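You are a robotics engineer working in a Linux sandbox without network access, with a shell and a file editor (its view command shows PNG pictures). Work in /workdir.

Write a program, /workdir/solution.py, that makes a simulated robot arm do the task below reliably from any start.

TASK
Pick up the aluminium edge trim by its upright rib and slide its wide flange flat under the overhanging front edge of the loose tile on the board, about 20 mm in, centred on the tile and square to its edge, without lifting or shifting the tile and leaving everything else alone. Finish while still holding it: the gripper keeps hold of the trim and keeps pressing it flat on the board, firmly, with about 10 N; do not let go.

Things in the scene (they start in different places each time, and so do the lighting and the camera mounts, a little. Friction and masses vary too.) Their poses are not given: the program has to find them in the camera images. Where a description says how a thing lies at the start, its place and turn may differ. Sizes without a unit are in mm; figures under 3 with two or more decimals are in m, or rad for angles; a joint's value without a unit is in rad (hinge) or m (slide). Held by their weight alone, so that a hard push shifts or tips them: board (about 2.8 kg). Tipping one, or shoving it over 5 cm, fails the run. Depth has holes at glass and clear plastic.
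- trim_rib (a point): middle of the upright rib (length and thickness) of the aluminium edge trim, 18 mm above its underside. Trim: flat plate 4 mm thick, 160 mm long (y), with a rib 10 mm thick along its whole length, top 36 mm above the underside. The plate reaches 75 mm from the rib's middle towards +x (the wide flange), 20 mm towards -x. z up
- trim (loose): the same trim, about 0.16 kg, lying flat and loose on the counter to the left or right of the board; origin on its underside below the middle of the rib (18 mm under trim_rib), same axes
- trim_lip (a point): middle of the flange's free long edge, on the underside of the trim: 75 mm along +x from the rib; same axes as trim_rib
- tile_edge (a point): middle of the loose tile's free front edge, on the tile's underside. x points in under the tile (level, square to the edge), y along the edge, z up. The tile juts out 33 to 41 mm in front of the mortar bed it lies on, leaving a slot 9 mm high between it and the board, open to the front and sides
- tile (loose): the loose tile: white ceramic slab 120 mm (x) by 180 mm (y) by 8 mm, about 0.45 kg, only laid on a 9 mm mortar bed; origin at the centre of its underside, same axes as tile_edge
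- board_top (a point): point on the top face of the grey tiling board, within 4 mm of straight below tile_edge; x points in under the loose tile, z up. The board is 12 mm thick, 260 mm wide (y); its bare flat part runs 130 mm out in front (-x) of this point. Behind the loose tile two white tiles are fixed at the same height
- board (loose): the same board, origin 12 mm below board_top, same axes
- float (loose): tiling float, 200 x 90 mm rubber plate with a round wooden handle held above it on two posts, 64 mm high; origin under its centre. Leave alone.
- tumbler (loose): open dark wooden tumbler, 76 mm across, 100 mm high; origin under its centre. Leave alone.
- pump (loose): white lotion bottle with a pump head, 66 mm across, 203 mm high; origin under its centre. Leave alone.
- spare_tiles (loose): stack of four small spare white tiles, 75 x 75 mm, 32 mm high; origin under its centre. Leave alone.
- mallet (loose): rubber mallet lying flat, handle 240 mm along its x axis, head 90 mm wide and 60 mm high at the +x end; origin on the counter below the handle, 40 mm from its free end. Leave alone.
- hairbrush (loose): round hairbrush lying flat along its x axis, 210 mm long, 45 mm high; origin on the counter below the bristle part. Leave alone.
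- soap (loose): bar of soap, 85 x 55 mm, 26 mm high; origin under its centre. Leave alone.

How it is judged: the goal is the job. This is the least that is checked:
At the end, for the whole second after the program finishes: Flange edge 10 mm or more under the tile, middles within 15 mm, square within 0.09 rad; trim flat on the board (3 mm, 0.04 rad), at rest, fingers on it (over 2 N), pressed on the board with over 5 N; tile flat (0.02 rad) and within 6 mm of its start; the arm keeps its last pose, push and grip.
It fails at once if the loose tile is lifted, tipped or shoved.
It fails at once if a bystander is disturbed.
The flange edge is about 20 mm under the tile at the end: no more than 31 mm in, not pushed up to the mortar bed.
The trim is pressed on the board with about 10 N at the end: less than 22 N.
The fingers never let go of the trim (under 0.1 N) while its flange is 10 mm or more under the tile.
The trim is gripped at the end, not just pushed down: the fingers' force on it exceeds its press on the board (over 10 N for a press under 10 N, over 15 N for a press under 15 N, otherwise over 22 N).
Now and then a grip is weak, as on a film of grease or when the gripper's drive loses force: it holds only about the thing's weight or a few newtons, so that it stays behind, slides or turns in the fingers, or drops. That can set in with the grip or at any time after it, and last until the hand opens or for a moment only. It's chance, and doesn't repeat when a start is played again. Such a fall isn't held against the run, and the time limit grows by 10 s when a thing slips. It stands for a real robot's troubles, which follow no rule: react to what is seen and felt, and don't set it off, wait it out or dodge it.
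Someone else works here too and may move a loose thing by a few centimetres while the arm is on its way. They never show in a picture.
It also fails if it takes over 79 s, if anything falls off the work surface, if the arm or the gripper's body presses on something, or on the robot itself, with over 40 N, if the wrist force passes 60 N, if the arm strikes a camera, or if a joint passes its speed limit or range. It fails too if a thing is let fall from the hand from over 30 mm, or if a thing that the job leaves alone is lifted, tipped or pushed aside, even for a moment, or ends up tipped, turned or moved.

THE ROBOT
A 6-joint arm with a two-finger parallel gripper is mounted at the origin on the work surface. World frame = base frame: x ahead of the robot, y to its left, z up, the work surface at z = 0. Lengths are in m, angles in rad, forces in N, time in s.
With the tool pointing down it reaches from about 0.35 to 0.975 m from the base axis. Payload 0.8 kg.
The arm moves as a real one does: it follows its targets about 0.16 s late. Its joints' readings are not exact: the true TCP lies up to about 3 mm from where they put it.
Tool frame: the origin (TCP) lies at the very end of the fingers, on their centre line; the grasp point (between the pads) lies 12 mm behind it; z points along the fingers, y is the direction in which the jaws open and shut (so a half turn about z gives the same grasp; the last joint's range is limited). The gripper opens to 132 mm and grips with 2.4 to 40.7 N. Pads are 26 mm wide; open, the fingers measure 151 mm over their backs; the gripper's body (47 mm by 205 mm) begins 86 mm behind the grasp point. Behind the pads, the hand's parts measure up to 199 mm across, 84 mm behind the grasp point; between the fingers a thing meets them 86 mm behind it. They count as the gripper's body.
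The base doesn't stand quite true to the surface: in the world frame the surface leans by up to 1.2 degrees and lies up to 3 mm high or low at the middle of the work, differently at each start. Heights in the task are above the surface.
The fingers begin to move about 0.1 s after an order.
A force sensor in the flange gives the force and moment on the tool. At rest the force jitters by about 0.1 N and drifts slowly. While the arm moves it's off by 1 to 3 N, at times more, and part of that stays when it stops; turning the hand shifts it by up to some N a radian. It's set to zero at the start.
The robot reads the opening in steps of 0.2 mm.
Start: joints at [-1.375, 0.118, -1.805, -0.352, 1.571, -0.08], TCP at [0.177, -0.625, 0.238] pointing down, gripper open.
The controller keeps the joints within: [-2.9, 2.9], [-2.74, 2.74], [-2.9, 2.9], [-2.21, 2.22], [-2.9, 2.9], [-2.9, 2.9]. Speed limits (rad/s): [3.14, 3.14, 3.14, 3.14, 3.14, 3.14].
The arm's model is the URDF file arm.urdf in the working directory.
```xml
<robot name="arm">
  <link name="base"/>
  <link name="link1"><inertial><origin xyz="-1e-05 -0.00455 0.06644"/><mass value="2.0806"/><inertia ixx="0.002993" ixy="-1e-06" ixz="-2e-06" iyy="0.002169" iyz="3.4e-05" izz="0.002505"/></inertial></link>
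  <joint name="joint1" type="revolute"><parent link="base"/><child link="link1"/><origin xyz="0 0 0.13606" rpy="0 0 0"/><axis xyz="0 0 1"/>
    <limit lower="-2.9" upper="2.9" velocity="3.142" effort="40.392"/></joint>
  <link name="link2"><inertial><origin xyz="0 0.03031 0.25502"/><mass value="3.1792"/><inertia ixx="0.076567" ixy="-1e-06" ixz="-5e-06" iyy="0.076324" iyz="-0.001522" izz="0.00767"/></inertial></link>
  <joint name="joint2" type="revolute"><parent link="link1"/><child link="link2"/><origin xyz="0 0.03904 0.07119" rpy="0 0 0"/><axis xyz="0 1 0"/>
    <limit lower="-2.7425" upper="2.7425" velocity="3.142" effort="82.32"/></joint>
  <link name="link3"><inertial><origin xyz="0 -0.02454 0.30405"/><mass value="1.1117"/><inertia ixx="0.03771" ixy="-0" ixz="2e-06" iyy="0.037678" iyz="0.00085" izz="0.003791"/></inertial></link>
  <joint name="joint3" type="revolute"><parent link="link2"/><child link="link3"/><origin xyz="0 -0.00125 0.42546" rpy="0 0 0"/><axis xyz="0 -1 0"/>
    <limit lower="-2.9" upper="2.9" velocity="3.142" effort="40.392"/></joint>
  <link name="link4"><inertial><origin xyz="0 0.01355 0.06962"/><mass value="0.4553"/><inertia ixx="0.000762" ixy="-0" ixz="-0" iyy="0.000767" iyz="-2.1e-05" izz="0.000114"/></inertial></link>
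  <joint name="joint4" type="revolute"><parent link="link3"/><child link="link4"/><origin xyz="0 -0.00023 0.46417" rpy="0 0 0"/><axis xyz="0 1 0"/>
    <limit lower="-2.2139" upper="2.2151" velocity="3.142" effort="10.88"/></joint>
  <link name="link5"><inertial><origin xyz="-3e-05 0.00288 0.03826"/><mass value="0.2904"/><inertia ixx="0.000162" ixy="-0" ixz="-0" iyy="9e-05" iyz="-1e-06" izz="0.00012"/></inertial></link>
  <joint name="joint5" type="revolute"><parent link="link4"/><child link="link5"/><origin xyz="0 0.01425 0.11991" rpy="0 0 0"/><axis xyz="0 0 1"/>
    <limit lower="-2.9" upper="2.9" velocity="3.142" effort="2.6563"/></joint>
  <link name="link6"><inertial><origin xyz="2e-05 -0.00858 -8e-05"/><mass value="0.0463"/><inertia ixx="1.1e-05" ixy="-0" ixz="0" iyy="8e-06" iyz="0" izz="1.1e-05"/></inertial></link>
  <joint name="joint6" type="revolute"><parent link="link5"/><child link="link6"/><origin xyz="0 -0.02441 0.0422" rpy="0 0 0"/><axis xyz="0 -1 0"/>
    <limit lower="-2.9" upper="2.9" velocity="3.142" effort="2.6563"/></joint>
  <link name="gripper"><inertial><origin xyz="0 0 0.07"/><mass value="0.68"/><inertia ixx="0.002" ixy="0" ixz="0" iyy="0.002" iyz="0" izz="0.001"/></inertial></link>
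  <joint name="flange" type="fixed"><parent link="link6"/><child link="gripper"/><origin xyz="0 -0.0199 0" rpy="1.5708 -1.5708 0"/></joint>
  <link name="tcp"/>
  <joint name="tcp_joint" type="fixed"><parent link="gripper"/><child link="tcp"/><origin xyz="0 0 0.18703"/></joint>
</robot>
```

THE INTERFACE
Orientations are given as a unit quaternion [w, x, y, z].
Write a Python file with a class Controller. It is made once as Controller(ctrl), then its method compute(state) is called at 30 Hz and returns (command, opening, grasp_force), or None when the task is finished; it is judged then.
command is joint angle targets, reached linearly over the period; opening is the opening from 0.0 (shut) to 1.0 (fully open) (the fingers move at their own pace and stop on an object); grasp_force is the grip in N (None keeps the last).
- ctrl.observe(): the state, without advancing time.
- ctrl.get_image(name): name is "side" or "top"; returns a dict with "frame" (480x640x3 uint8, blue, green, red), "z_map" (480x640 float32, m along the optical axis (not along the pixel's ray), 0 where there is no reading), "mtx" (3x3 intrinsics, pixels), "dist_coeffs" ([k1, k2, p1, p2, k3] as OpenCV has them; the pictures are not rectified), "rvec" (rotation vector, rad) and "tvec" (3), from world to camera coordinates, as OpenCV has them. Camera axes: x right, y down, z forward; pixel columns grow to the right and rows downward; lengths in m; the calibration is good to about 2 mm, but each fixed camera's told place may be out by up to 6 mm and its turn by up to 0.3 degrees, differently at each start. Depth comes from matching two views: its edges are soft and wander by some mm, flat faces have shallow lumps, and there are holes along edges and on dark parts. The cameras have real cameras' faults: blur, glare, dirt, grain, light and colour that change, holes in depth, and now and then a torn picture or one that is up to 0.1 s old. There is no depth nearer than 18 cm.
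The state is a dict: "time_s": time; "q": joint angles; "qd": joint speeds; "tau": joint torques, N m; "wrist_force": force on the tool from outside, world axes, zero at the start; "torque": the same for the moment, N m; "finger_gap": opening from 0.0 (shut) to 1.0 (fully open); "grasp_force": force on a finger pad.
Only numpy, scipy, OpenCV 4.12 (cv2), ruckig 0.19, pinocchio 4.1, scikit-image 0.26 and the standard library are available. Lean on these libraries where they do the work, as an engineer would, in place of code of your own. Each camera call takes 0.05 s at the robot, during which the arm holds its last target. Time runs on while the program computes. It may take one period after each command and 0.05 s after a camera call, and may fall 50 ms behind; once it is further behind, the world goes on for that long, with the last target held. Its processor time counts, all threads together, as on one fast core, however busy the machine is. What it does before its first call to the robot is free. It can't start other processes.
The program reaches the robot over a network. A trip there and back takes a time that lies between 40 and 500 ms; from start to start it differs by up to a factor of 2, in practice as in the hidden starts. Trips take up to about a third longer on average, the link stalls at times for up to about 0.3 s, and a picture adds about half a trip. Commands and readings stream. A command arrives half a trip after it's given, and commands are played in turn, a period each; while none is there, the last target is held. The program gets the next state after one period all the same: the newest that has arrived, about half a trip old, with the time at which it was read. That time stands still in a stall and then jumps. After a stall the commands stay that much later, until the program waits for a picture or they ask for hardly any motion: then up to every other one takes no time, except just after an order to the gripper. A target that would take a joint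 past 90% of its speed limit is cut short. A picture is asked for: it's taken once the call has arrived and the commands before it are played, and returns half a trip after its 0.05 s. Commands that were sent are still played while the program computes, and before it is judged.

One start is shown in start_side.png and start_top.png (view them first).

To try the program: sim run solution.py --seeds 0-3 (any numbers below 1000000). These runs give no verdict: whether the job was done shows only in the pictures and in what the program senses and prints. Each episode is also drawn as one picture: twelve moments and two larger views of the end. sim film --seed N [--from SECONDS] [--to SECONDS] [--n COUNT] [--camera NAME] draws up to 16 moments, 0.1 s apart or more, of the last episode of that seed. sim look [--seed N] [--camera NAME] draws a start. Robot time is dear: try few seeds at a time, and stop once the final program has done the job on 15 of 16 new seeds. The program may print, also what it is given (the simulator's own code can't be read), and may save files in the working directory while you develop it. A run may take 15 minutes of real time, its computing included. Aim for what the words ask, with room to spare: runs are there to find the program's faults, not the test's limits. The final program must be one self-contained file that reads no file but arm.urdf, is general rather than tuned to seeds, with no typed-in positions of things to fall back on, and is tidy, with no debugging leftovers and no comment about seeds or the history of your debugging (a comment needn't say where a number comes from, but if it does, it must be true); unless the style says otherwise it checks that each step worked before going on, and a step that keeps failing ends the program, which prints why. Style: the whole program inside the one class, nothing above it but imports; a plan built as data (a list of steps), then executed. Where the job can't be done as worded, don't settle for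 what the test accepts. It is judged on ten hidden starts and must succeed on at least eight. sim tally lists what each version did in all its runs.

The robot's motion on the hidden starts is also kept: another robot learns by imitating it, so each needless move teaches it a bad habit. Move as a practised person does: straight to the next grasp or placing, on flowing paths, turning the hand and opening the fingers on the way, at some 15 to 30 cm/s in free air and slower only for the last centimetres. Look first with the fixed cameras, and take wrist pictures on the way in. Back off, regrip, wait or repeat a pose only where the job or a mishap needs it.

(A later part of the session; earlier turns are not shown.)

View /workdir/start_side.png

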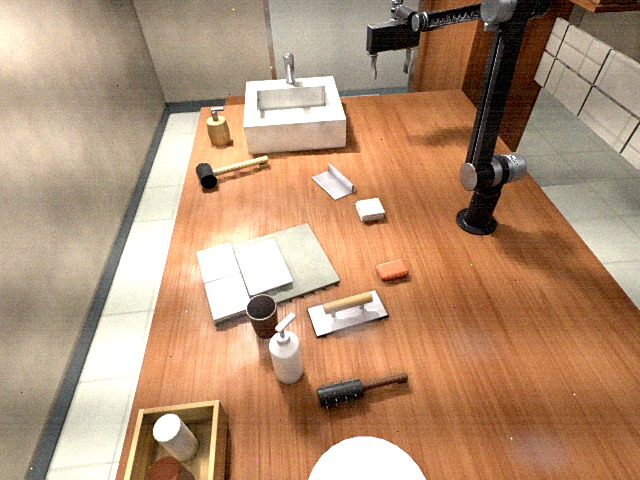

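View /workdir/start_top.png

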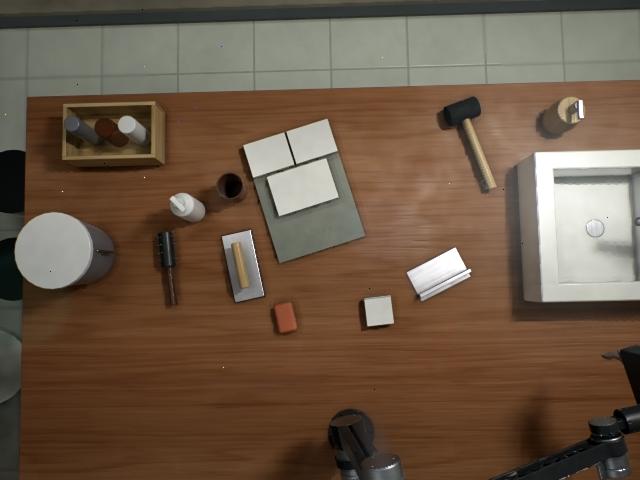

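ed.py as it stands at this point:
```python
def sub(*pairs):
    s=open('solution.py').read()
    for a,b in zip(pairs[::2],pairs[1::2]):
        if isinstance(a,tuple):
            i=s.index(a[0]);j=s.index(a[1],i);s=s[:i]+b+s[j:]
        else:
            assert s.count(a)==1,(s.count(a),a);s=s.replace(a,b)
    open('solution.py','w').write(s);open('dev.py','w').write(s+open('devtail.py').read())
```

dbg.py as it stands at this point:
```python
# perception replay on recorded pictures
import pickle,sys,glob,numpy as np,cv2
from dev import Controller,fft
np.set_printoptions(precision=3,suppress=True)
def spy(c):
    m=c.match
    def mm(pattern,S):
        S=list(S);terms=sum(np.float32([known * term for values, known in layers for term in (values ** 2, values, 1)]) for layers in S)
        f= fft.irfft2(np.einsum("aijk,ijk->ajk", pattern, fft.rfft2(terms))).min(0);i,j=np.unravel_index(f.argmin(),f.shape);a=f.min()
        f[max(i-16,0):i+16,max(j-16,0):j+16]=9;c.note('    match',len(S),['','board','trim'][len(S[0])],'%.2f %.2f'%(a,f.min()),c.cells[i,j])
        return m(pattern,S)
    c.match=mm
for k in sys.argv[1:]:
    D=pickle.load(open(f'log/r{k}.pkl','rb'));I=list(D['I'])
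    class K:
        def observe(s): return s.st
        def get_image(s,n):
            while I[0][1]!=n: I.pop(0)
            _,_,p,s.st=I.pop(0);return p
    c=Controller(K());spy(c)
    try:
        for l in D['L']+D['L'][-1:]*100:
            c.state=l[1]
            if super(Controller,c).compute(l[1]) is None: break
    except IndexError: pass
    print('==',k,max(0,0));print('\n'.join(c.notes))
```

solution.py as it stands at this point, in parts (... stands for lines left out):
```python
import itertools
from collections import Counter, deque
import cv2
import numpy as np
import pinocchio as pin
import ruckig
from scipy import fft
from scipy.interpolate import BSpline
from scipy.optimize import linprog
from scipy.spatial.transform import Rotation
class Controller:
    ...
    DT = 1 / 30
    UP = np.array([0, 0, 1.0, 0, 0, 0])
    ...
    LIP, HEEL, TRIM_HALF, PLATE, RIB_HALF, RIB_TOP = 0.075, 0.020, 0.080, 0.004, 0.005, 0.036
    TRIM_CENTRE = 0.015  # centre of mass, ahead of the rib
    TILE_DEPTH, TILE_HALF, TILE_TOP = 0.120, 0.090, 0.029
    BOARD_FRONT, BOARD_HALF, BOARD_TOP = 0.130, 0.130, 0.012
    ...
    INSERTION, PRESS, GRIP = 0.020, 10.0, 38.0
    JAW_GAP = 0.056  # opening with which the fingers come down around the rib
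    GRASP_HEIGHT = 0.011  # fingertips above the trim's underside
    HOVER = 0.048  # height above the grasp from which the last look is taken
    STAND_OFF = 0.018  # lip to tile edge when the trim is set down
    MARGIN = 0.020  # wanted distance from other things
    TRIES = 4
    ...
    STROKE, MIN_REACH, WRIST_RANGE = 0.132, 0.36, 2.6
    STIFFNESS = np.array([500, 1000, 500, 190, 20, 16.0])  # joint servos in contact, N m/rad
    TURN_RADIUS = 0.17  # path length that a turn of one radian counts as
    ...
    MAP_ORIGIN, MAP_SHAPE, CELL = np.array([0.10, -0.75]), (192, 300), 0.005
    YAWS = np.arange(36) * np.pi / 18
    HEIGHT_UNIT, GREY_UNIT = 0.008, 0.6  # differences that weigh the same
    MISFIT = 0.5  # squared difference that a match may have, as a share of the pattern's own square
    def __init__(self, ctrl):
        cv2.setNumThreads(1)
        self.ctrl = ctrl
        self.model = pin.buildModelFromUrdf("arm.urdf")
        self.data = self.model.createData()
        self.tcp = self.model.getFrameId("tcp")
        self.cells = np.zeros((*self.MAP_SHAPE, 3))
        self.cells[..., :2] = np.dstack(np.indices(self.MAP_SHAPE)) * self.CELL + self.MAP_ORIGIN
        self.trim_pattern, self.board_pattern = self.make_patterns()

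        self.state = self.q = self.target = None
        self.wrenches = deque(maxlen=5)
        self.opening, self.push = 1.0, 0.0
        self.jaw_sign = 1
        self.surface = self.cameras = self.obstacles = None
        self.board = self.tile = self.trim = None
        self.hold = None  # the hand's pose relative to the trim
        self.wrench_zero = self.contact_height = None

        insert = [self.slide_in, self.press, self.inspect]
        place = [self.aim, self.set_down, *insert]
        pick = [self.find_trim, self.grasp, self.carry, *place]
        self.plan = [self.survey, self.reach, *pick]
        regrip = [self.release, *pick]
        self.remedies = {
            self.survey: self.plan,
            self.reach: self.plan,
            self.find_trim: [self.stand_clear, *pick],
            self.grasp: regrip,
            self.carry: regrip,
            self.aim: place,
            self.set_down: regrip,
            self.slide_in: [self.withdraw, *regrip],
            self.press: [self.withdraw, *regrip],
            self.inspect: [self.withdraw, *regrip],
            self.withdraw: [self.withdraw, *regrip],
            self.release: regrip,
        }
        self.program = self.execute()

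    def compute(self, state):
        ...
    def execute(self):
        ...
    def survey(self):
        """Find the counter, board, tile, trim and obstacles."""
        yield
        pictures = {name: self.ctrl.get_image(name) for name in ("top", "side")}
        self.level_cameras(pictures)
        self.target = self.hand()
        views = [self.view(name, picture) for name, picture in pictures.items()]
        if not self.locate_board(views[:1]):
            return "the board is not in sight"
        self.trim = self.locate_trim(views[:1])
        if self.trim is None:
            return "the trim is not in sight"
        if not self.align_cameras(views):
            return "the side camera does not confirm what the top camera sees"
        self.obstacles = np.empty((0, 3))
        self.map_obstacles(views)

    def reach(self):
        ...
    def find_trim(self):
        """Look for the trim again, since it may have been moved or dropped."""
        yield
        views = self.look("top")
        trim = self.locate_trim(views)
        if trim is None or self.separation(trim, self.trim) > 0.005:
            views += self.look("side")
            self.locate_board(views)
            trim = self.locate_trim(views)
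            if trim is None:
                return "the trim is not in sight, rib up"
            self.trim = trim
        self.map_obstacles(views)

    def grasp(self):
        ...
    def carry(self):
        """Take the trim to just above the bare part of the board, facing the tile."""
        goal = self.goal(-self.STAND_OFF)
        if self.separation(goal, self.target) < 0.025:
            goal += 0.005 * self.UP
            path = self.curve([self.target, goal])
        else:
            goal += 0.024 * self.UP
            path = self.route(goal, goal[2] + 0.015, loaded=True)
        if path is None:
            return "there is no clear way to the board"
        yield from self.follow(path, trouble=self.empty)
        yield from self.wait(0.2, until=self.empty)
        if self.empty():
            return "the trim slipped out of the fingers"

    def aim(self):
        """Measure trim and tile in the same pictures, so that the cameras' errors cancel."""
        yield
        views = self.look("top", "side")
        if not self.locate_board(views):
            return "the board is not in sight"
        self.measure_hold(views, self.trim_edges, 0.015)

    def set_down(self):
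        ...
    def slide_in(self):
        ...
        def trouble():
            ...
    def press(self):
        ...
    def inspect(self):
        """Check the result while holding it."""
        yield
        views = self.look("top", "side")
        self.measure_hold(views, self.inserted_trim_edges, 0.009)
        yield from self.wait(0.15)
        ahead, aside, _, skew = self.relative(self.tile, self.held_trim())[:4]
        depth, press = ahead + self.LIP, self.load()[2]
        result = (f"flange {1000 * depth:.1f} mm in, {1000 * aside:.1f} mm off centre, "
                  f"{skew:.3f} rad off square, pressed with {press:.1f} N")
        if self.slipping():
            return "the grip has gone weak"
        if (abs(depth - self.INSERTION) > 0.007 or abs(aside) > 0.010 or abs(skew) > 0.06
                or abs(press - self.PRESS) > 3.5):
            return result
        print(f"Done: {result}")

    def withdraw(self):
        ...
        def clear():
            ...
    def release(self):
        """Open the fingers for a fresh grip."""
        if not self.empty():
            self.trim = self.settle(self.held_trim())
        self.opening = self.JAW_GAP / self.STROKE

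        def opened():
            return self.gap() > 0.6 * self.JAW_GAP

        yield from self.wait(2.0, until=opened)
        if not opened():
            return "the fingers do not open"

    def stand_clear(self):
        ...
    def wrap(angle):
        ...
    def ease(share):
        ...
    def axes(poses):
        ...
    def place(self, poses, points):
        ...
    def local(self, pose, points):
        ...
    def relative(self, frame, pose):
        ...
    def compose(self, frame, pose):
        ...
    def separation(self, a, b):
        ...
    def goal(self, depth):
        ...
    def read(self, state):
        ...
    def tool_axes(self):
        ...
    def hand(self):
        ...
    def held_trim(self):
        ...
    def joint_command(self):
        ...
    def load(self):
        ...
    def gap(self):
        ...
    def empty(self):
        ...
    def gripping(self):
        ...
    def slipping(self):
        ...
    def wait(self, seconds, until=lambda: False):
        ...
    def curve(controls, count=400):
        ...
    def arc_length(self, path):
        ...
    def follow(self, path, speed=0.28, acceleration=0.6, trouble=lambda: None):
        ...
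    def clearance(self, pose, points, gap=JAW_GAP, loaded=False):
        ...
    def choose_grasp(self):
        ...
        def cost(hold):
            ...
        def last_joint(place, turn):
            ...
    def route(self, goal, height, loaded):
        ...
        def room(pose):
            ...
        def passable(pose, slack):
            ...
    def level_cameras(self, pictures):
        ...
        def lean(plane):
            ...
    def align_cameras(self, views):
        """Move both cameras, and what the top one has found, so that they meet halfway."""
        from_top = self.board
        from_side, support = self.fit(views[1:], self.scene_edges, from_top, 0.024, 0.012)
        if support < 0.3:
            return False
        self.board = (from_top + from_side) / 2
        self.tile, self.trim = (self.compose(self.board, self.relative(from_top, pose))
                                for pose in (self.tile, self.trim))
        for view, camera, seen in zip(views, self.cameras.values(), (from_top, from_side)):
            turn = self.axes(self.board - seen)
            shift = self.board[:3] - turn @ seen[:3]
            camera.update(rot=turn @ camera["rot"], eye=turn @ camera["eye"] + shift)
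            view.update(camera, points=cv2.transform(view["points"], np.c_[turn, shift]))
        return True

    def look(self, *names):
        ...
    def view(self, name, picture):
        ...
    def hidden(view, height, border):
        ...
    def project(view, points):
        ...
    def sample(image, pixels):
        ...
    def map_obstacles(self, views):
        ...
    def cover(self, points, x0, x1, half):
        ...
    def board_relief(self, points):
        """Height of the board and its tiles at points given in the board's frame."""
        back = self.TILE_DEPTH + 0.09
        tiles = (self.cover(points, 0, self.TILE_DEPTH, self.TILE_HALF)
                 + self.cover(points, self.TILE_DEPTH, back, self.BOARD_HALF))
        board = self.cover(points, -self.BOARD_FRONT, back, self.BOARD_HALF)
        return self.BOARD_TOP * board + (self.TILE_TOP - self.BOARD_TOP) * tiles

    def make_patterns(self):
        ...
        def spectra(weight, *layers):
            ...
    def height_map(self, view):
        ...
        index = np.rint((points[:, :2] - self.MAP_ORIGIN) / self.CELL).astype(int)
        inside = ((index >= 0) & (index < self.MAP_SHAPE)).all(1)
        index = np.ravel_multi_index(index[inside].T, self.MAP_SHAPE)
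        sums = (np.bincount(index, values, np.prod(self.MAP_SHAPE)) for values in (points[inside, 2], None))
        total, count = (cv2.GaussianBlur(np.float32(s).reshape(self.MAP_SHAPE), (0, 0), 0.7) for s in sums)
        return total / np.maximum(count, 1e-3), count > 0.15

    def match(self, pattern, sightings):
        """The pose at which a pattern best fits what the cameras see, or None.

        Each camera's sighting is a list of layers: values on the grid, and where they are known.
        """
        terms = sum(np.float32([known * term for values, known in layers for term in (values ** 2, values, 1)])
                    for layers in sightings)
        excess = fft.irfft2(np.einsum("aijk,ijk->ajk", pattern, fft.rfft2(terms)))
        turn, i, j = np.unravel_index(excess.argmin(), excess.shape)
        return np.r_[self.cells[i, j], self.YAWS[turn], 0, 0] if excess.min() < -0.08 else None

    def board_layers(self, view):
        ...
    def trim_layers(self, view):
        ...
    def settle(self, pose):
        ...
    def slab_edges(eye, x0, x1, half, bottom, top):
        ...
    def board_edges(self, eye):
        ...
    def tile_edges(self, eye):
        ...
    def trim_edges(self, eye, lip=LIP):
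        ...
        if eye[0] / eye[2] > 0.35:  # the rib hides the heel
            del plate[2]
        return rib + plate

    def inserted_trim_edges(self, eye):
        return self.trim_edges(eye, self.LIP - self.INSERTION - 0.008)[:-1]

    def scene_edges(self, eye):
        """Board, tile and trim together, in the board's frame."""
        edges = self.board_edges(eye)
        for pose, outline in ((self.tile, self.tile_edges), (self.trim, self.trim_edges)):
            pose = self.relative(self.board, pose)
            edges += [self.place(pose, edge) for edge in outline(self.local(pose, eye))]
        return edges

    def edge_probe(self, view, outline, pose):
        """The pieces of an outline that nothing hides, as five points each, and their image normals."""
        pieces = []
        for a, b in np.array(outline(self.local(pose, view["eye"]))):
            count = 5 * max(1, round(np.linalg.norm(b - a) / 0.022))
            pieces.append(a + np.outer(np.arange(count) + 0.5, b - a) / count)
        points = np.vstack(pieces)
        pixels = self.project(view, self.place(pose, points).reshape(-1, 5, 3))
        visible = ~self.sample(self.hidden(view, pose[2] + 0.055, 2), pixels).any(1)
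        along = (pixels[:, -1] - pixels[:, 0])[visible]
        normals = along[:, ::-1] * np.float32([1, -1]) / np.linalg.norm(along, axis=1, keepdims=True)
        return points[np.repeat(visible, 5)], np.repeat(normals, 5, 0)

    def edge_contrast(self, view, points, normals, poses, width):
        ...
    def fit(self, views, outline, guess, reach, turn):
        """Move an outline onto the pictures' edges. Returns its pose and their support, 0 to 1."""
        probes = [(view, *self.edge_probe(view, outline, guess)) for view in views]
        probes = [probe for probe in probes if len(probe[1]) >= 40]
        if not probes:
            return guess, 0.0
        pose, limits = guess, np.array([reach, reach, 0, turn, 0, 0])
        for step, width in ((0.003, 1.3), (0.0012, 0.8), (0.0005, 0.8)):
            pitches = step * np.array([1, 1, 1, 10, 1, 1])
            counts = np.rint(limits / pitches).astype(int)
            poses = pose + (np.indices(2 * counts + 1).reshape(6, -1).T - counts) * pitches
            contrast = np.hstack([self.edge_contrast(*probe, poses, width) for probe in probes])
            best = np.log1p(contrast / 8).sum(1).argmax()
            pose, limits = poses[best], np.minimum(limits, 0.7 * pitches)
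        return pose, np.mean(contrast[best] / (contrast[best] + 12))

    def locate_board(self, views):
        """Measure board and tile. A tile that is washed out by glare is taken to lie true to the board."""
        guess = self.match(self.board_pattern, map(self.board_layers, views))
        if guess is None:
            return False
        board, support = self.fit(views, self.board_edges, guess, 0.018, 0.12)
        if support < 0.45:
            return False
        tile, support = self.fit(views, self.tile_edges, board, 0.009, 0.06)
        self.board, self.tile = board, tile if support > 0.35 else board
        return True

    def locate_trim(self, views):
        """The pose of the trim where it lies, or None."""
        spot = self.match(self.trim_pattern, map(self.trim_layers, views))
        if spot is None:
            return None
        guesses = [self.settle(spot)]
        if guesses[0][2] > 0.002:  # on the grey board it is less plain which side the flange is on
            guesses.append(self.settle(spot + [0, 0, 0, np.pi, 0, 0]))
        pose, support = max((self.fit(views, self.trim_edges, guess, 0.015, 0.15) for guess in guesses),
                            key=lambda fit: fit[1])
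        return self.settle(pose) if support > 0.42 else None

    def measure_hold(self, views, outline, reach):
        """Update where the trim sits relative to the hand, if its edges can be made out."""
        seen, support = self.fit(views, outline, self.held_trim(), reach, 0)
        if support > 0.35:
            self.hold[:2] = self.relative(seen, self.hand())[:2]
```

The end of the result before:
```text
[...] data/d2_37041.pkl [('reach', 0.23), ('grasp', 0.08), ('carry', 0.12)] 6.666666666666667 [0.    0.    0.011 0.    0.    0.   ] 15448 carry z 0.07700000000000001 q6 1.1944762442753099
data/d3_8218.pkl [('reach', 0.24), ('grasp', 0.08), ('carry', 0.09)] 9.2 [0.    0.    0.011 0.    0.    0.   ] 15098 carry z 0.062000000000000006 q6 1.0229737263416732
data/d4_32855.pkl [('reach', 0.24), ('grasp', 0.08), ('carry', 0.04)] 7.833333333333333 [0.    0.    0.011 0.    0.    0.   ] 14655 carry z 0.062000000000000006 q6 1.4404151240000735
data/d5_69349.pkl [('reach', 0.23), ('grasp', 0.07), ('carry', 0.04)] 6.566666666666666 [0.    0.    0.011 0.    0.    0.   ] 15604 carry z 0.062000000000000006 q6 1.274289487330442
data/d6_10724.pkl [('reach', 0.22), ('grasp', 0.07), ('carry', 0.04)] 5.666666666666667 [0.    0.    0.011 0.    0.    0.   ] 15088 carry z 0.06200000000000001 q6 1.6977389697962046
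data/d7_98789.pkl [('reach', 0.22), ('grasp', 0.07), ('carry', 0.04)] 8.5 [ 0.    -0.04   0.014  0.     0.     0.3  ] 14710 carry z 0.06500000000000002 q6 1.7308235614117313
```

```bash
cd /workdir; cat > body.py <<'E'
import pickle,sys,numpy as np,cv2,pinocchio as pin
from solution import Controller
np.set_printoptions(precision=4,suppress=True)
c=Controller(None);O=[];H=c.hidden
def box(top,bot=.098,hx=.1025,hy=.0235):
    def f(eye):
        e=c.slab_edges(eye,-hx,hx,hy,bot,top)
        for sx in(-1,1):
            for sy in(-1,1):
                if (sx*eye[0]>hx)!=(sy*eye[1]>hy) and np.hypot(*eye[:2])>.5*eye[2]: e.append(((sx*hx,sy*hy,bot),(sx*hx,sy*hy,top)))
        return e
    return f
for k in sys.argv[1:]:
    D=pickle.load(open(f'log/r{k}.pkl','rb'));c.level_cameras({n:p for _,n,p,_ in D['I'][:2]})
    for n in D['cams']: c.cameras[n].update(D['cams'][n])
    I=[i for i in D['I'] if i[0]=='aim'][-2:];c.state=I[-1][3];V=[c.view(n,p) for _,n,p,_ in I];c.jaw_sign=1
    if abs(c.hand()[3])>1.5:c.jaw_sign=-1
    h=c.hand();c.hidden=lambda v,a,b:np.zeros((480,640),'u1');print(k)
    for top in(.16,.165,.17,.175,.18):
        print(top,[(c.relative(h,p)[:2]*1e3,round(float(s),2)) for p,s in(c.fit(v,box(top),h,.015,0) for v in(V[:1],V[1:],V))])
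    p,_=c.fit(V,box(.17),h,.015,0)
    for v in V:
        r=55;z=4.3;ce=c.project(v,c.place(p,[[0,0,.12]])[None])[0,0].astype(int)
        o=cv2.resize(cv2.getRectSubPix(v['colour'].astype('u1'),(2*r+1,2*r+1),tuple(map(float,ce))),None,fx=z,fy=z,interpolation=2)
        for e in box(.17)(c.local(p,v['eye'])):
            for q in c.project(v,c.place(p,np.linspace(*e,12))[None])[0]: cv2.circle(o,tuple(np.rint((q-ce+r+.5)*z-.5).astype(int).tolist()),1,(0,255,0),-1)
        O.append(o)
cv2.imwrite('pics/z.png',np.vstack([np.hstack(O[::2]),np.hstack(O[1::2])]))
E
python3 body.py 88173217 88174406 88172960 88175044
```

View /workdir/pics/z.png

```text
88173217
0.16 [(array([1.5337, 3.5914]), 0.7), (array([ 1.5213, -5.077 ]), 0.69), (array([ 1.1872, -1.5233]), 0.62)]
0.165 [(array([1.5337, 3.5914]), 0.7), (array([ 1.5787, -5.2686]), 0.73), (array([ 1.6752, -3.1518]), 0.64)]
0.17 [(array([0.2884, 3.2182]), 0.7), (array([ 1.76  , -7.6153]), 0.79), (array([ 0.8611, -2.8738]), 0.64)]
0.175 [(array([-0.3822,  3.0173]), 0.71), (array([ 1.7222, -5.7475]), 0.82), (array([ 1.062 , -3.5443]), 0.69)]
0.18 [(array([-0.8611,  2.8738]), 0.71), (array([ 1.5787, -5.2686]), 0.85), (array([ 1.062 , -3.5443]), 0.71)]
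88174406
0.16 [(array([12.772 ,  5.7935]), 0.72), (array([ 9.5137, -3.792 ]), 0.65), (array([10.4196,  5.7169]), 0.61)]
0.165 [(array([11.9711,  6.1075]), 0.72), (array([ 9.1753, -4.496 ]), 0.66), (array([9.7658, 5.0367]), 0.62)]
0.17 [(array([9.7408, 5.546 ]), 0.72), (array([10.0298, -7.89  ]), 0.74), (array([8.674 , 5.2774]), 0.63)]
0.175 [(array([9.1589, 5.3995]), 0.73), (array([ 9.4683, -5.6596]), 0.81), (array([ 9.1543, -6.4605]), 0.65)]
0.18 [(array([8.552 , 5.7623]), 0.73), (array([ 9.1509, -4.399 ]), 0.82), (array([ 8.9522, -1.5616]), 0.69)]
88172960
0.16 [(array([ 5.1663, -3.2248]), 0.69), (array([  0.6836, -12.0405]), 0.68), (array([ 0.5222, -1.8241]), 0.66)]
0.165 [(array([ 4.2187, -1.983 ]), 0.68), (array([  1.3303, -10.9672]), 0.67), (array([ 2.8383, -3.8254]), 0.62)]
0.17 [(array([ 4.049, -1.275]), 0.68), (array([  1.7525, -12.7871]), 0.7), (array([ 2.2206, -1.8971]), 0.62)]
0.175 [(array([ 1.7683, -0.7767]), 0.69), (array([  1.8341, -10.8888]), 0.73), (array([ 1.7425, -1.3761]), 0.61)]
0.18 [(array([ 1.2988, -0.0558]), 0.68), (array([  0.835 , -10.8459]), 0.75), (array([ 2.2506, -1.1978]), 0.64)]
88175044
0.16 [(array([1.1523, 1.5499]), 0.67), (array([-4.0016, -5.1222]), 0.68), (array([-1.2896, -0.1639]), 0.64)]
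0.165 [(array([1.2777, 2.76  ]), 0.65), (array([-4.0016, -5.1222]), 0.68), (array([-1.2535,  0.3447]), 0.63)]
0.17 [(array([-1.5185,  3.529 ]), 0.65), (array([-4.1607, -5.7007]), 0.72), (array([-1.3427, -0.3567]), 0.61)]
0.175 [(array([-1.9114,  4.3631]), 0.66), (array([-5.1514, -5.532 ]), 0.76), (array([-1.8899, -1.9693]), 0.61)]
0.18 [(array([-1.7788,  4.8452]), 0.66), (array([-4.6163, -5.4717]), 0.75), (array([-1.7573, -1.4872]), 0.63)]
```

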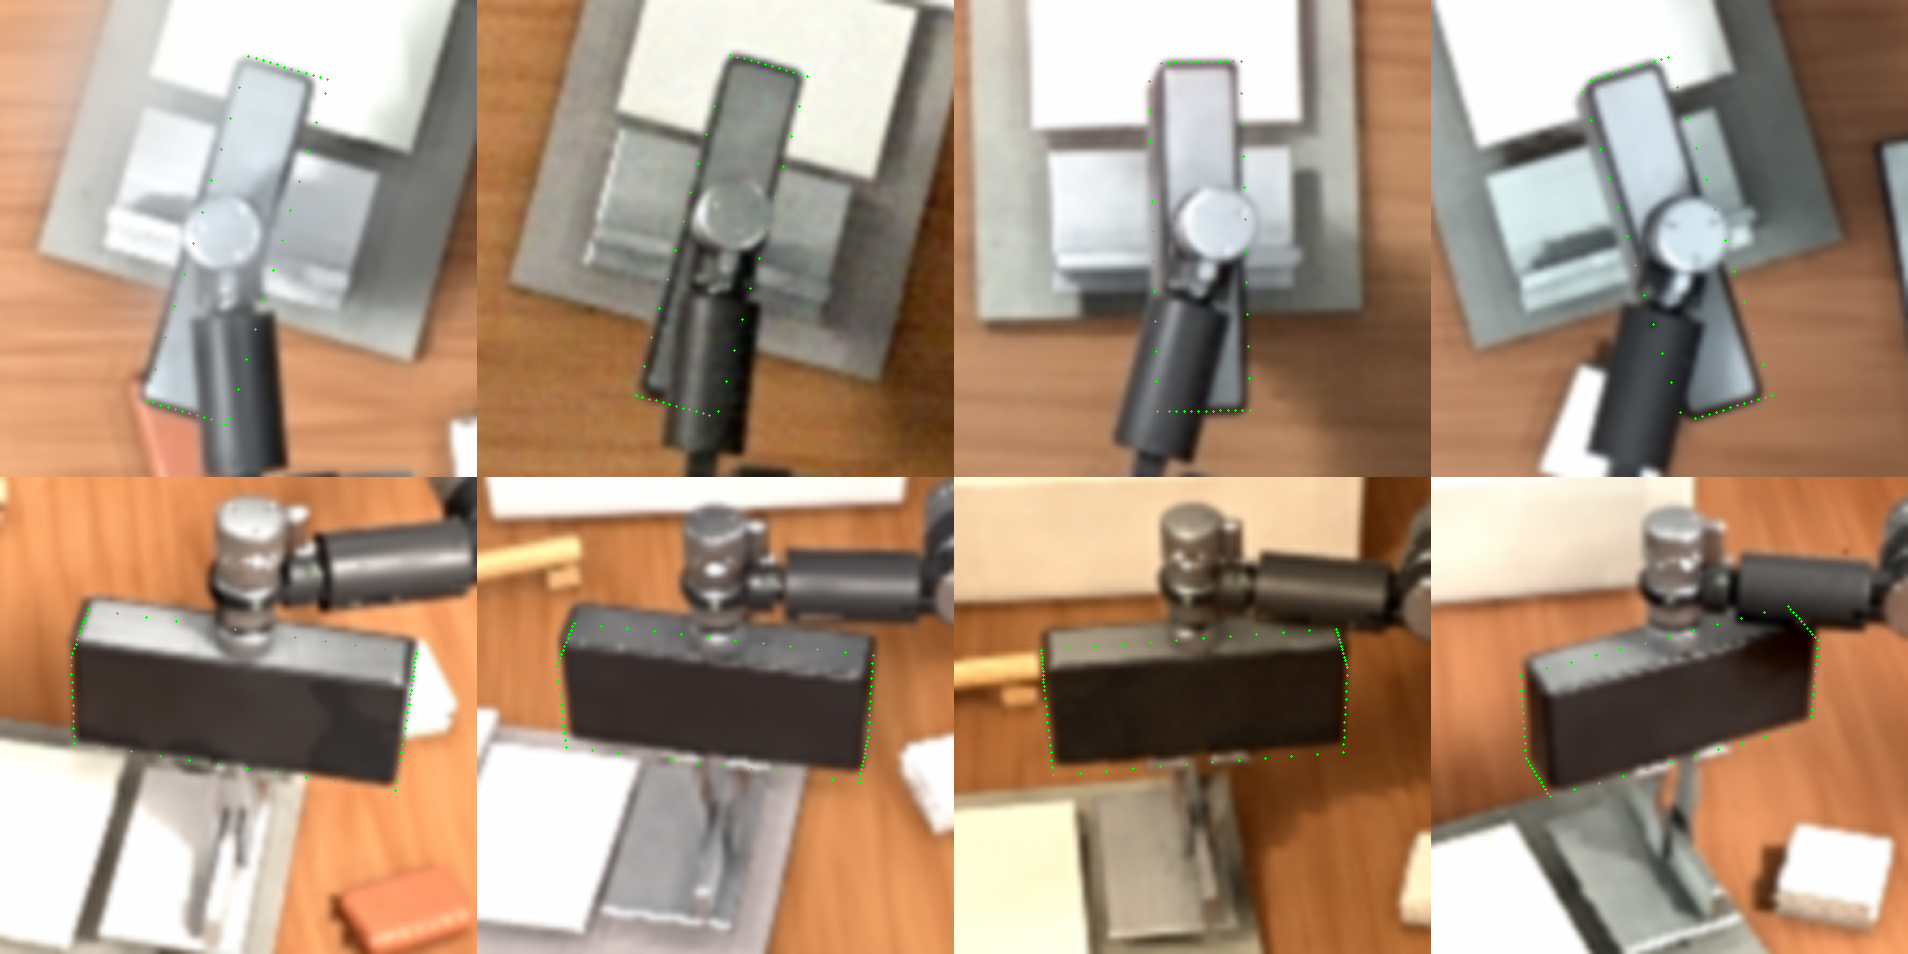

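```bash
cd /workdir; python3 - <<'E'
from ed import sub
sub(('    def fit(','            contrast = np.hstack'),'''    def fit(self, views, outline, guess, leeway):
        """Move an outline onto the pictures' edges, within a leeway in its own x, y and yaw.

        Returns its pose and how well the edges support it, from 0 to 1.
        """
        probes = [(view, *self.edge_probe(view, outline, guess)) for view in views]
        probes = [probe for probe in probes if len(probe[1]) >= 40]
        if not probes:
            return guess, 0.0
        pose, limits = guess, np.array([leeway[0], leeway[1], 0, leeway[2], 0, 0])
        heading = self.axes(guess * [1, 1, 1, 1, 0, 0])
        for step, width in ((0.003, 1.3), (0.0012, 0.8), (0.0005, 0.8)):
            pitches = step * np.array([1, 1, 1, 10, 1, 1])
            counts = np.rint(limits / pitches).astype(int)
            offsets = (np.indices(2 * counts + 1).reshape(6, -1).T - counts) * pitches
            poses = pose + np.c_[offsets[:, :3] @ heading.T, offsets[:, 3:]]
''',
'from_top, 0.024, 0.012)','from_top, (0.024, 0.024, 0.012))',
'guess, 0.018, 0.12)','guess, (0.018, 0.018, 0.12))',
'board, 0.009, 0.06)','board, (0.006, 0.006, 0.06))',
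('    def locate_trim','\0') if 0 else '''    def locate_trim(self, views):
        """The pose of the trim where it lies, or None."""
        spot = self.match(self.trim_pattern, map(self.trim_layers, views))''','''    def locate_trim(self, views, trail=None):
        """The pose of the trim where it lies, or None. Given a trail of poses, look only near that."""
        region = True
        if trail is not None:
            near = np.linalg.norm(self.cells[..., None, :2] - trail[:, :2], axis=3).min(2) < 0.085
            turned = np.abs(self.wrap(self.YAWS[:, None] - trail[:, 3])).min(1) < 1.0
            region = turned[:, None, None] & near
        spot = self.match(self.trim_pattern, map(self.trim_layers, views), region)''',
('        guesses = [self.settle(spot)]','        return self.settle(pose) if'),'''        pose, support = self.fit(views, self.trim_edges, self.settle(spot), (0.012, 0.021, 0.18))
''',
'def match(self, pattern, sightings):','def match(self, pattern, sightings, region=True):',
'excess = fft.irfft2','excess = region * fft.irfft2',
'back = self.TILE_DEPTH + 0.09','back = self.TILE_DEPTH + 0.11',
'''        trim = self.locate_trim(views)
        if trim is None or''','''        trim = self.locate_trim(views, self.trail)
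        if trim is None or''',
'''self.locate_trim(views)
''','''self.locate_trim(views, self.trail)
''',
'''            self.trim = trim
''','''            self.trim, self.trail = trim, trim[None]
''',
'''        self.obstacles = np.empty((0, 3))
''','''        self.trail, self.obstacles = self.trim[None], np.empty((0, 3))
''',
'''        self.hold = None  #''','''        self.trail = None  # the poses near which the trim may be lying
        self.hold = None  #''',
'''        yield from self.follow(path, trouble=self.empty)
''','''        self.trail = np.vstack([path[::20], self.goal(self.INSERTION)])
        yield from self.follow(path, trouble=self.empty)
''',
'''            self.trim = self.settle(self.held_trim())
''','''            self.trim = self.settle(self.held_trim())
            self.trail = np.vstack([self.trail, self.trim])
''',
'''        self.measure_hold(views, self.trim_edges, 0.015)
''','''        # The dark gripper body is unmistakable, so it decides which grey edges are the trim's.
        hand = self.hand()
        body, support = self.fit(views, self.body_edges, hand, (0.015, 0.015, 0))
        if support < 0.45:
            return "the gripper is not in sight"
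        self.hold[0] = -self.relative(hand, body)[0]
        self.measure_hold(views, self.trim_edges, (0.003, 0.021, 0))
''',
'self.measure_hold(views, self.inserted_trim_edges, 0.009)','''self.locate_board(views)
        self.measure_hold(views, self.inserted_trim_edges, (0, 0.015, 0))''',
'outline, reach):','outline, leeway):','reach, 0)','leeway)',
'    def scene_edges','''    def body_edges(self, eye):
        half_x, half_y, bottom, top = 0.101, 0.022, 0.105, 0.184  # as it appears, with its rounded edges
        uprights = [((x, y, bottom), (x, y, top)) for x in (-half_x, half_x) for y in (-half_y, half_y)
                    if (eye[0] / x > 1) != (eye[1] / y > 1) and np.hypot(*eye[:2]) > 0.5 * eye[2]]
        return self.slab_edges(eye, -half_x, half_x, half_y, bottom, top) + uprights

    def scene_edges''',
'''        visible = ~self.sample(self.hidden(view, pose[2] + 0.055, 2), pixels).any(1)
''','''        visible = np.ones(len(pixels), bool)
        if outline != self.body_edges:
            visible = ~self.sample(self.hidden(view, pose[2] + 0.055, 2), pixels).any(1)
''')
E
sed -i 's/def mm(pattern,S)/def mm(pattern,S,R=True)/; s/f= fft.irfft2(\(.*\))).min(0)/f=(R*fft.irfft2(\1))).min(0)/; s/return m(pattern,S)/return m(pattern,S,R)/' dbg.py
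python3 dbg.py 88173217 88174406 88172960 88175044 | grep -E "==|match|trim|hold|body|Done"; sim run dev.py --seeds 4-9 | grep -v drawn
```

```text
== 88173217 0
    match 1 board -0.46 -0.30 [0.57  0.075 0.   ]
    match 1 trim -0.43 -0.19 [ 0.43  -0.245  0.   ]
    fit 1 trim_edges [ 0.429 -0.247  0.     2.925  0.     0.   ] [-0.001 -0.002  0.    -0.042] 0.76
    match 1 trim -0.23 0.00 [ 0.43 -0.24  0.  ]
    fit 1 trim_edges [ 0.429 -0.248  0.     2.925  0.     0.   ] [-0.001 -0.008  0.    -0.042] 0.79
find_trim 4.32 None
  hold [0.    0.    0.011 0.    0.    0.   ]
    match 2 board -0.77 -0.63 [0.57 0.07 0.  ]
    fit 2 body_edges [ 0.476  0.098  0.047 -0.291  0.     0.   ] [0.001 0.002 0.    0.   ] 0.76
    fit 2 trim_edges [ 0.476  0.102  0.036 -0.291  0.     0.   ] [0.001 0.006 0.    0.   ] 0.74
  hold [-0.    -0.006  0.011  0.     0.     0.   ]
    match 2 board -0.71 -0.58 [0.605 0.06  0.   ]
    fit 2 inserted_trim_edges [ 0.51   0.086  0.012 -0.294 -0.005  0.002] [-0.    -0.001  0.     0.   ] 0.66
  hold [ 0.    -0.006  0.011  0.     0.     0.   ]
Done: flange 18.2 mm in, 0.5 mm off centre, -0.007 rad off square, pressed with 8.4 N
== 88174406 0
    match 1 board -0.45 -0.32 [ 0.655 -0.035  0.   ]
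    match 1 trim -0.37 -0.15 [ 0.415 -0.36   0.   ]
    fit 1 trim_edges [ 0.413 -0.356  0.     4.405  0.     0.   ] [-0.002  0.004  0.     0.042] 0.83
    match 1 trim -0.11 -0.02 [ 0.435 -0.365  0.   ]
    fit 1 trim_edges [ 0.43  -0.364  0.     4.406  0.     0.   ] [-0.005  0.001  0.     0.043] 0.78
    match 2 board -0.91 -0.63 [ 0.655 -0.035  0.   ]
    match 2 trim -0.25 0.00 [ 0.43  -0.365  0.   ]
    fit 2 trim_edges [ 0.431 -0.363  0.     4.405  0.     0.   ] [0.001 0.002 0.    0.042] 0.8
find_trim 4.22 None
  hold [0.    0.    0.011 0.    0.    0.   ]
    match 2 board -0.72 -0.61 [ 0.66  -0.035  0.   ]
    fit 2 body_edges [ 0.574 -0.001  0.047 -0.246  0.     0.   ] [0.008 0.002 0.    0.   ] 0.74
    fit 2 trim_edges [ 0.573  0.     0.036 -0.246  0.     0.   ] [-0.001  0.005  0.     0.   ] 0.68
  hold [-0.006 -0.004  0.011  0.     0.     0.   ]
    match 2 board -0.73 -0.60 [ 0.665 -0.035  0.   ]
    fit 2 inserted_trim_edges [ 0.572 -0.001  0.036 -0.247  0.     0.   ] [-0.    -0.001  0.     0.   ] 0.65
  hold [-0.006 -0.003  0.011  0.     0.     0.   ]
== 88172960 0
    match 1 board -0.46 -0.29 [ 0.635 -0.08   0.   ]
    match 1 trim -0.45 -0.20 [ 0.41  -0.285  0.   ]
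    fit 1 trim_edges [ 0.41  -0.287  0.     5.592  0.     0.   ] [-0.    -0.002  0.     0.007] 0.79
    match 1 trim -0.26 0.00 [ 0.4  -0.25  0.  ]
    fit 1 trim_edges [ 0.396 -0.258  0.     5.601  0.     0.   ] [-0.004 -0.008  0.     0.016] 0.78
    match 2 board -0.90 -0.58 [ 0.635 -0.075  0.   ]
    match 2 trim -0.57 0.00 [ 0.4   -0.255  0.   ]
    fit 2 trim_edges [ 0.396 -0.258  0.     5.603  0.     0.   ] [-0.004 -0.003  0.     0.018] 0.68
find_trim 4.52 None
  hold [0.    0.    0.011 0.    0.    0.   ]
    match 2 board -0.77 -0.59 [ 0.64  -0.075  0.   ]
    fit 2 body_edges [ 0.543 -0.079  0.047  0.043  0.    -0.   ] [ 0.003 -0.001  0.     0.   ] 0.72
    fit 2 trim_edges [ 0.54  -0.08   0.036  0.043  0.    -0.   ] [-0.002 -0.001  0.     0.   ] 0.67
  hold [-0.     0.001  0.011  0.     0.     0.   ]
    match 2 board -0.71 -0.55 [ 0.675 -0.07   0.   ]
    fit 2 inserted_trim_edges [ 0.577 -0.078  0.013  0.055 -0.004 -0.001] [-0.     0.002  0.     0.   ] 0.66
  hold [-0.    -0.     0.011  0.     0.     0.   ]
== 88175044 0
    match 1 board -0.45 -0.32 [ 0.54  -0.055  0.   ]
    match 1 trim -0.42 -0.17 [0.4   0.405 0.   ]
    fit 1 trim_edges [0.4   0.405 0.    2.932 0.    0.   ] [ 0.    -0.     0.    -0.035] 0.79
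    match 1 trim -0.26 -0.01 [0.405 0.395 0.   ]
    fit 1 trim_edges [0.405 0.405 0.    2.913 0.    0.   ] [0.   0.01 0.   0.12] 0.71
find_trim 7.62 None
  hold [0.    0.    0.011 0.    0.    0.   ]
    match 2 board -0.77 -0.59 [ 0.55  -0.055  0.   ]
    fit 2 body_edges [ 0.446 -0.072  0.047  0.268 -0.     0.   ] [-0.001  0.003  0.     0.   ] 0.72
    fit 2 trim_edges [ 0.443 -0.065  0.036  0.268 -0.     0.   ] [-0.004  0.011  0.     0.   ] 0.78
  hold [ 0.001 -0.011  0.011  0.     0.     0.   ]
    match 2 board -0.72 -0.56 [ 0.575 -0.035  0.   ]
    fit 2 inserted_trim_edges [ 0.484 -0.069  0.014  0.272 -0.002 -0.007] [ 0.    -0.002  0.     0.   ] 0.67
  hold [ 0.001 -0.01   0.011  0.     0.     0.   ]
seed 4: stopped at 80.44 s: the program stopped with an error, or used up its computing time (80.44 s, 3.7 s of it while the program computed)
  peaks (forces smoothed over 0.04 s; joint_speed as a share of its limit): {'wrist_N': 24.44, 'joint_speed': 0.59}
  printed:
    Traceback (most recent call last):
      File "/workdir/dev.py", line 874, in compute
        _p.dump(dict(L=s.L,I=s.I,F=s.F,notes=s.notes,S=s.surface.homogeneous,cams={n:{a:b for a,b in c.items() if a!='rays'} for n,c in s.cameras.items()},obs=s.obstacles),open('log/r%s.pkl'%k,'wb'));return None
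        ~~~~~~~^^^^^^^^^^^^^^^^^^^^^^^^^^^^^^^^^^^^^^^^^^^^^^^^^^^^^^^^^^^^^^^^^^^^^^^^^^^^^^^^^^^^^^^^^^^^^^^^^^^^^^^^^^^^^^^^^^^^^^^^^^^^^^^^^^^^^^^^^^^^^^^^^^^^^^^^^^^^^^^^^^^^^^^^^^^^^^^^^^^^^^^^
    OSError: [Errno 27] File too large
    16.2 s, inspect: flange -25.5 mm in, 9.0 mm off centre, 0.013 rad off square, pressed with 10.0 N
    23.6 s, set_down: the trim has shifted in the fingers
    33.8 s, inspect: flange -41.0 mm in, -6.2 mm off centre, 0.040 rad off square, pressed with 8.9 N
    41.8 s, set_down: the trim has shifted in the fingers
    51.1 s, inspect: flange -26.2 mm in, 5.5 mm off centre, 0.008 rad off square, pressed with 9.4 N
    57.0 s, grasp: no firm grip on the rib
    61.2 s, grasp: no firm grip on the rib
    68.7 s, set_down: the grip has gone weak
    Giving up, inspect keeps failing: flange -37.6 mm in, 0.8 mm off centre, -0.000 rad off square, pressed with 9.1 N
    log 88613901
seed 5: ran (27.14 s, 1.8 s of it while the program computed)
  peaks (forces smoothed over 0.04 s; joint_speed as a share of its limit): {'wrist_N': 28.18, 'joint_speed': 0.23}
  printed:
    15.9 s, inspect: flange -64.3 mm in, 3.1 mm off centre, -0.022 rad off square, pressed with 9.9 N
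    19.3 s, find_trim: the trim is not in sight, rib up
    21.3 s, find_trim: the trim is not in sight, rib up
    23.4 s, find_trim: the trim is not in sight, rib up
    Giving up, find_trim keeps failing: the trim is not in sight, rib up
    log 88558963
seed 6: stopped at 83.94 s: the program stopped with an error, or used up its computing time (83.94 s, 4.03 s of it while the program computed)
  peaks (forces smoothed over 0.04 s; joint_speed as a share of its limit): {'wrist_N': 14.91, 'joint_speed': 0.47}
  printed:
    Traceback (most recent call last):
      File "/workdir/dev.py", line 874, in compute
        _p.dump(dict(L=s.L,I=s.I,F=s.F,notes=s.notes,S=s.surface.homogeneous,cams={n:{a:b for a,b in c.items() if a!='rays'} for n,c in s.cameras.items()},obs=s.obstacles),open('log/r%s.pkl'%k,'wb'));return None
        ~~~~~~~^^^^^^^^^^^^^^^^^^^^^^^^^^^^^^^^^^^^^^^^^^^^^^^^^^^^^^^^^^^^^^^^^^^^^^^^^^^^^^^^^^^^^^^^^^^^^^^^^^^^^^^^^^^^^^^^^^^^^^^^^^^^^^^^^^^^^^^^^^^^^^^^^^^^^^^^^^^^^^^^^^^^^^^^^^^^^^^^^^^^^^^^
    OSError: [Errno 27] File too large
    14.9 s, inspect: flange -36.1 mm in, 1.0 mm off centre, -0.001 rad off square, pressed with 9.5 N
    22.9 s, set_down: the trim has shifted in the fingers
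    34.0 s, inspect: flange -34.8 mm in, 7.0 mm off centre, -0.000 rad off square, pressed with 9.7 N
    40.2 s, grasp: no firm grip on the rib
    46.7 s, set_down: the trim has shifted in the fingers
    56.0 s, inspect: flange -35.0 mm in, 6.0 mm off centre, 0.000 rad off square, pressed with 9.7 N
    62.1 s, grasp: no firm grip on the rib
    66.2 s, carry: the trim slipped out of the fingers
    73.8 s, set_down: the trim has shifted in the fingers
    Giving up, inspect keeps failing: flange -35.8 mm in, 6.2 mm off centre, 0.001 rad off square, pressed with 9.2 N
    log 88613030
seed 7: ran (44.73 s, 1.91 s of it while the program computed)
  peaks (forces smoothed over 0.04 s; joint_speed as a share of its limit): {'wrist_N': 23.68, 'joint_speed': 0.59}
  printed:
    18.0 s, inspect: flange -23.4 mm in, 3.7 mm off centre, -0.002 rad off square, pressed with 10.1 N
    30.4 s, set_down: the trim has shifted in the fingers
    35.3 s, grasp: no firm grip on the rib
    37.0 s, find_trim: the trim is not in sight, rib up
    39.0 s, find_trim: the trim is not in sight, rib up
    41.1 s, find_trim: the trim is not in sight, rib up
    Giving up, find_trim keeps failing: the trim is not in sight, rib up
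    log 88576344
seed 8: ran (26.18 s, 1.9 s of it while the program computed)
  peaks (forces smoothed over 0.04 s; joint_speed as a share of its limit): {'wrist_N': 15.63, 'joint_speed': 0.43}; upsets: ['trim was moved 16 mm at 2.8 s']
  printed:
    15.6 s, inspect: flange -33.7 mm in, -4.3 mm off centre, -0.002 rad off square, pressed with 10.3 N
    18.2 s, find_trim: the trim is not in sight, rib up
    20.3 s, find_trim: the trim is not in sight, rib up
    22.4 s, find_trim: the trim is not in sight, rib up
    Giving up, find_trim keeps failing: the trim is not in sight, rib up
    log 88582649
seed 9: ran (26.13 s, 1.95 s of it while the program computed)
  peaks (forces smoothed over 0.04 s; joint_speed as a share of its limit): {'wrist_N': 14.4, 'joint_speed': 0.42}; upsets: ['trim was moved 22 mm at 2.9 s']
  printed:
    15.5 s, inspect: flange -36.5 mm in, -0.8 mm off centre, -0.006 rad off square, pressed with 10.1 N
    18.2 s, find_trim: the trim is not in sight, rib up
    20.3 s, find_trim: the trim is not in sight, rib up
    22.4 s, find_trim: the trim is not in sight, rib up
    Giving up, find_trim keeps failing: the trim is not in sight, rib up
    log 88599174
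6 run
```

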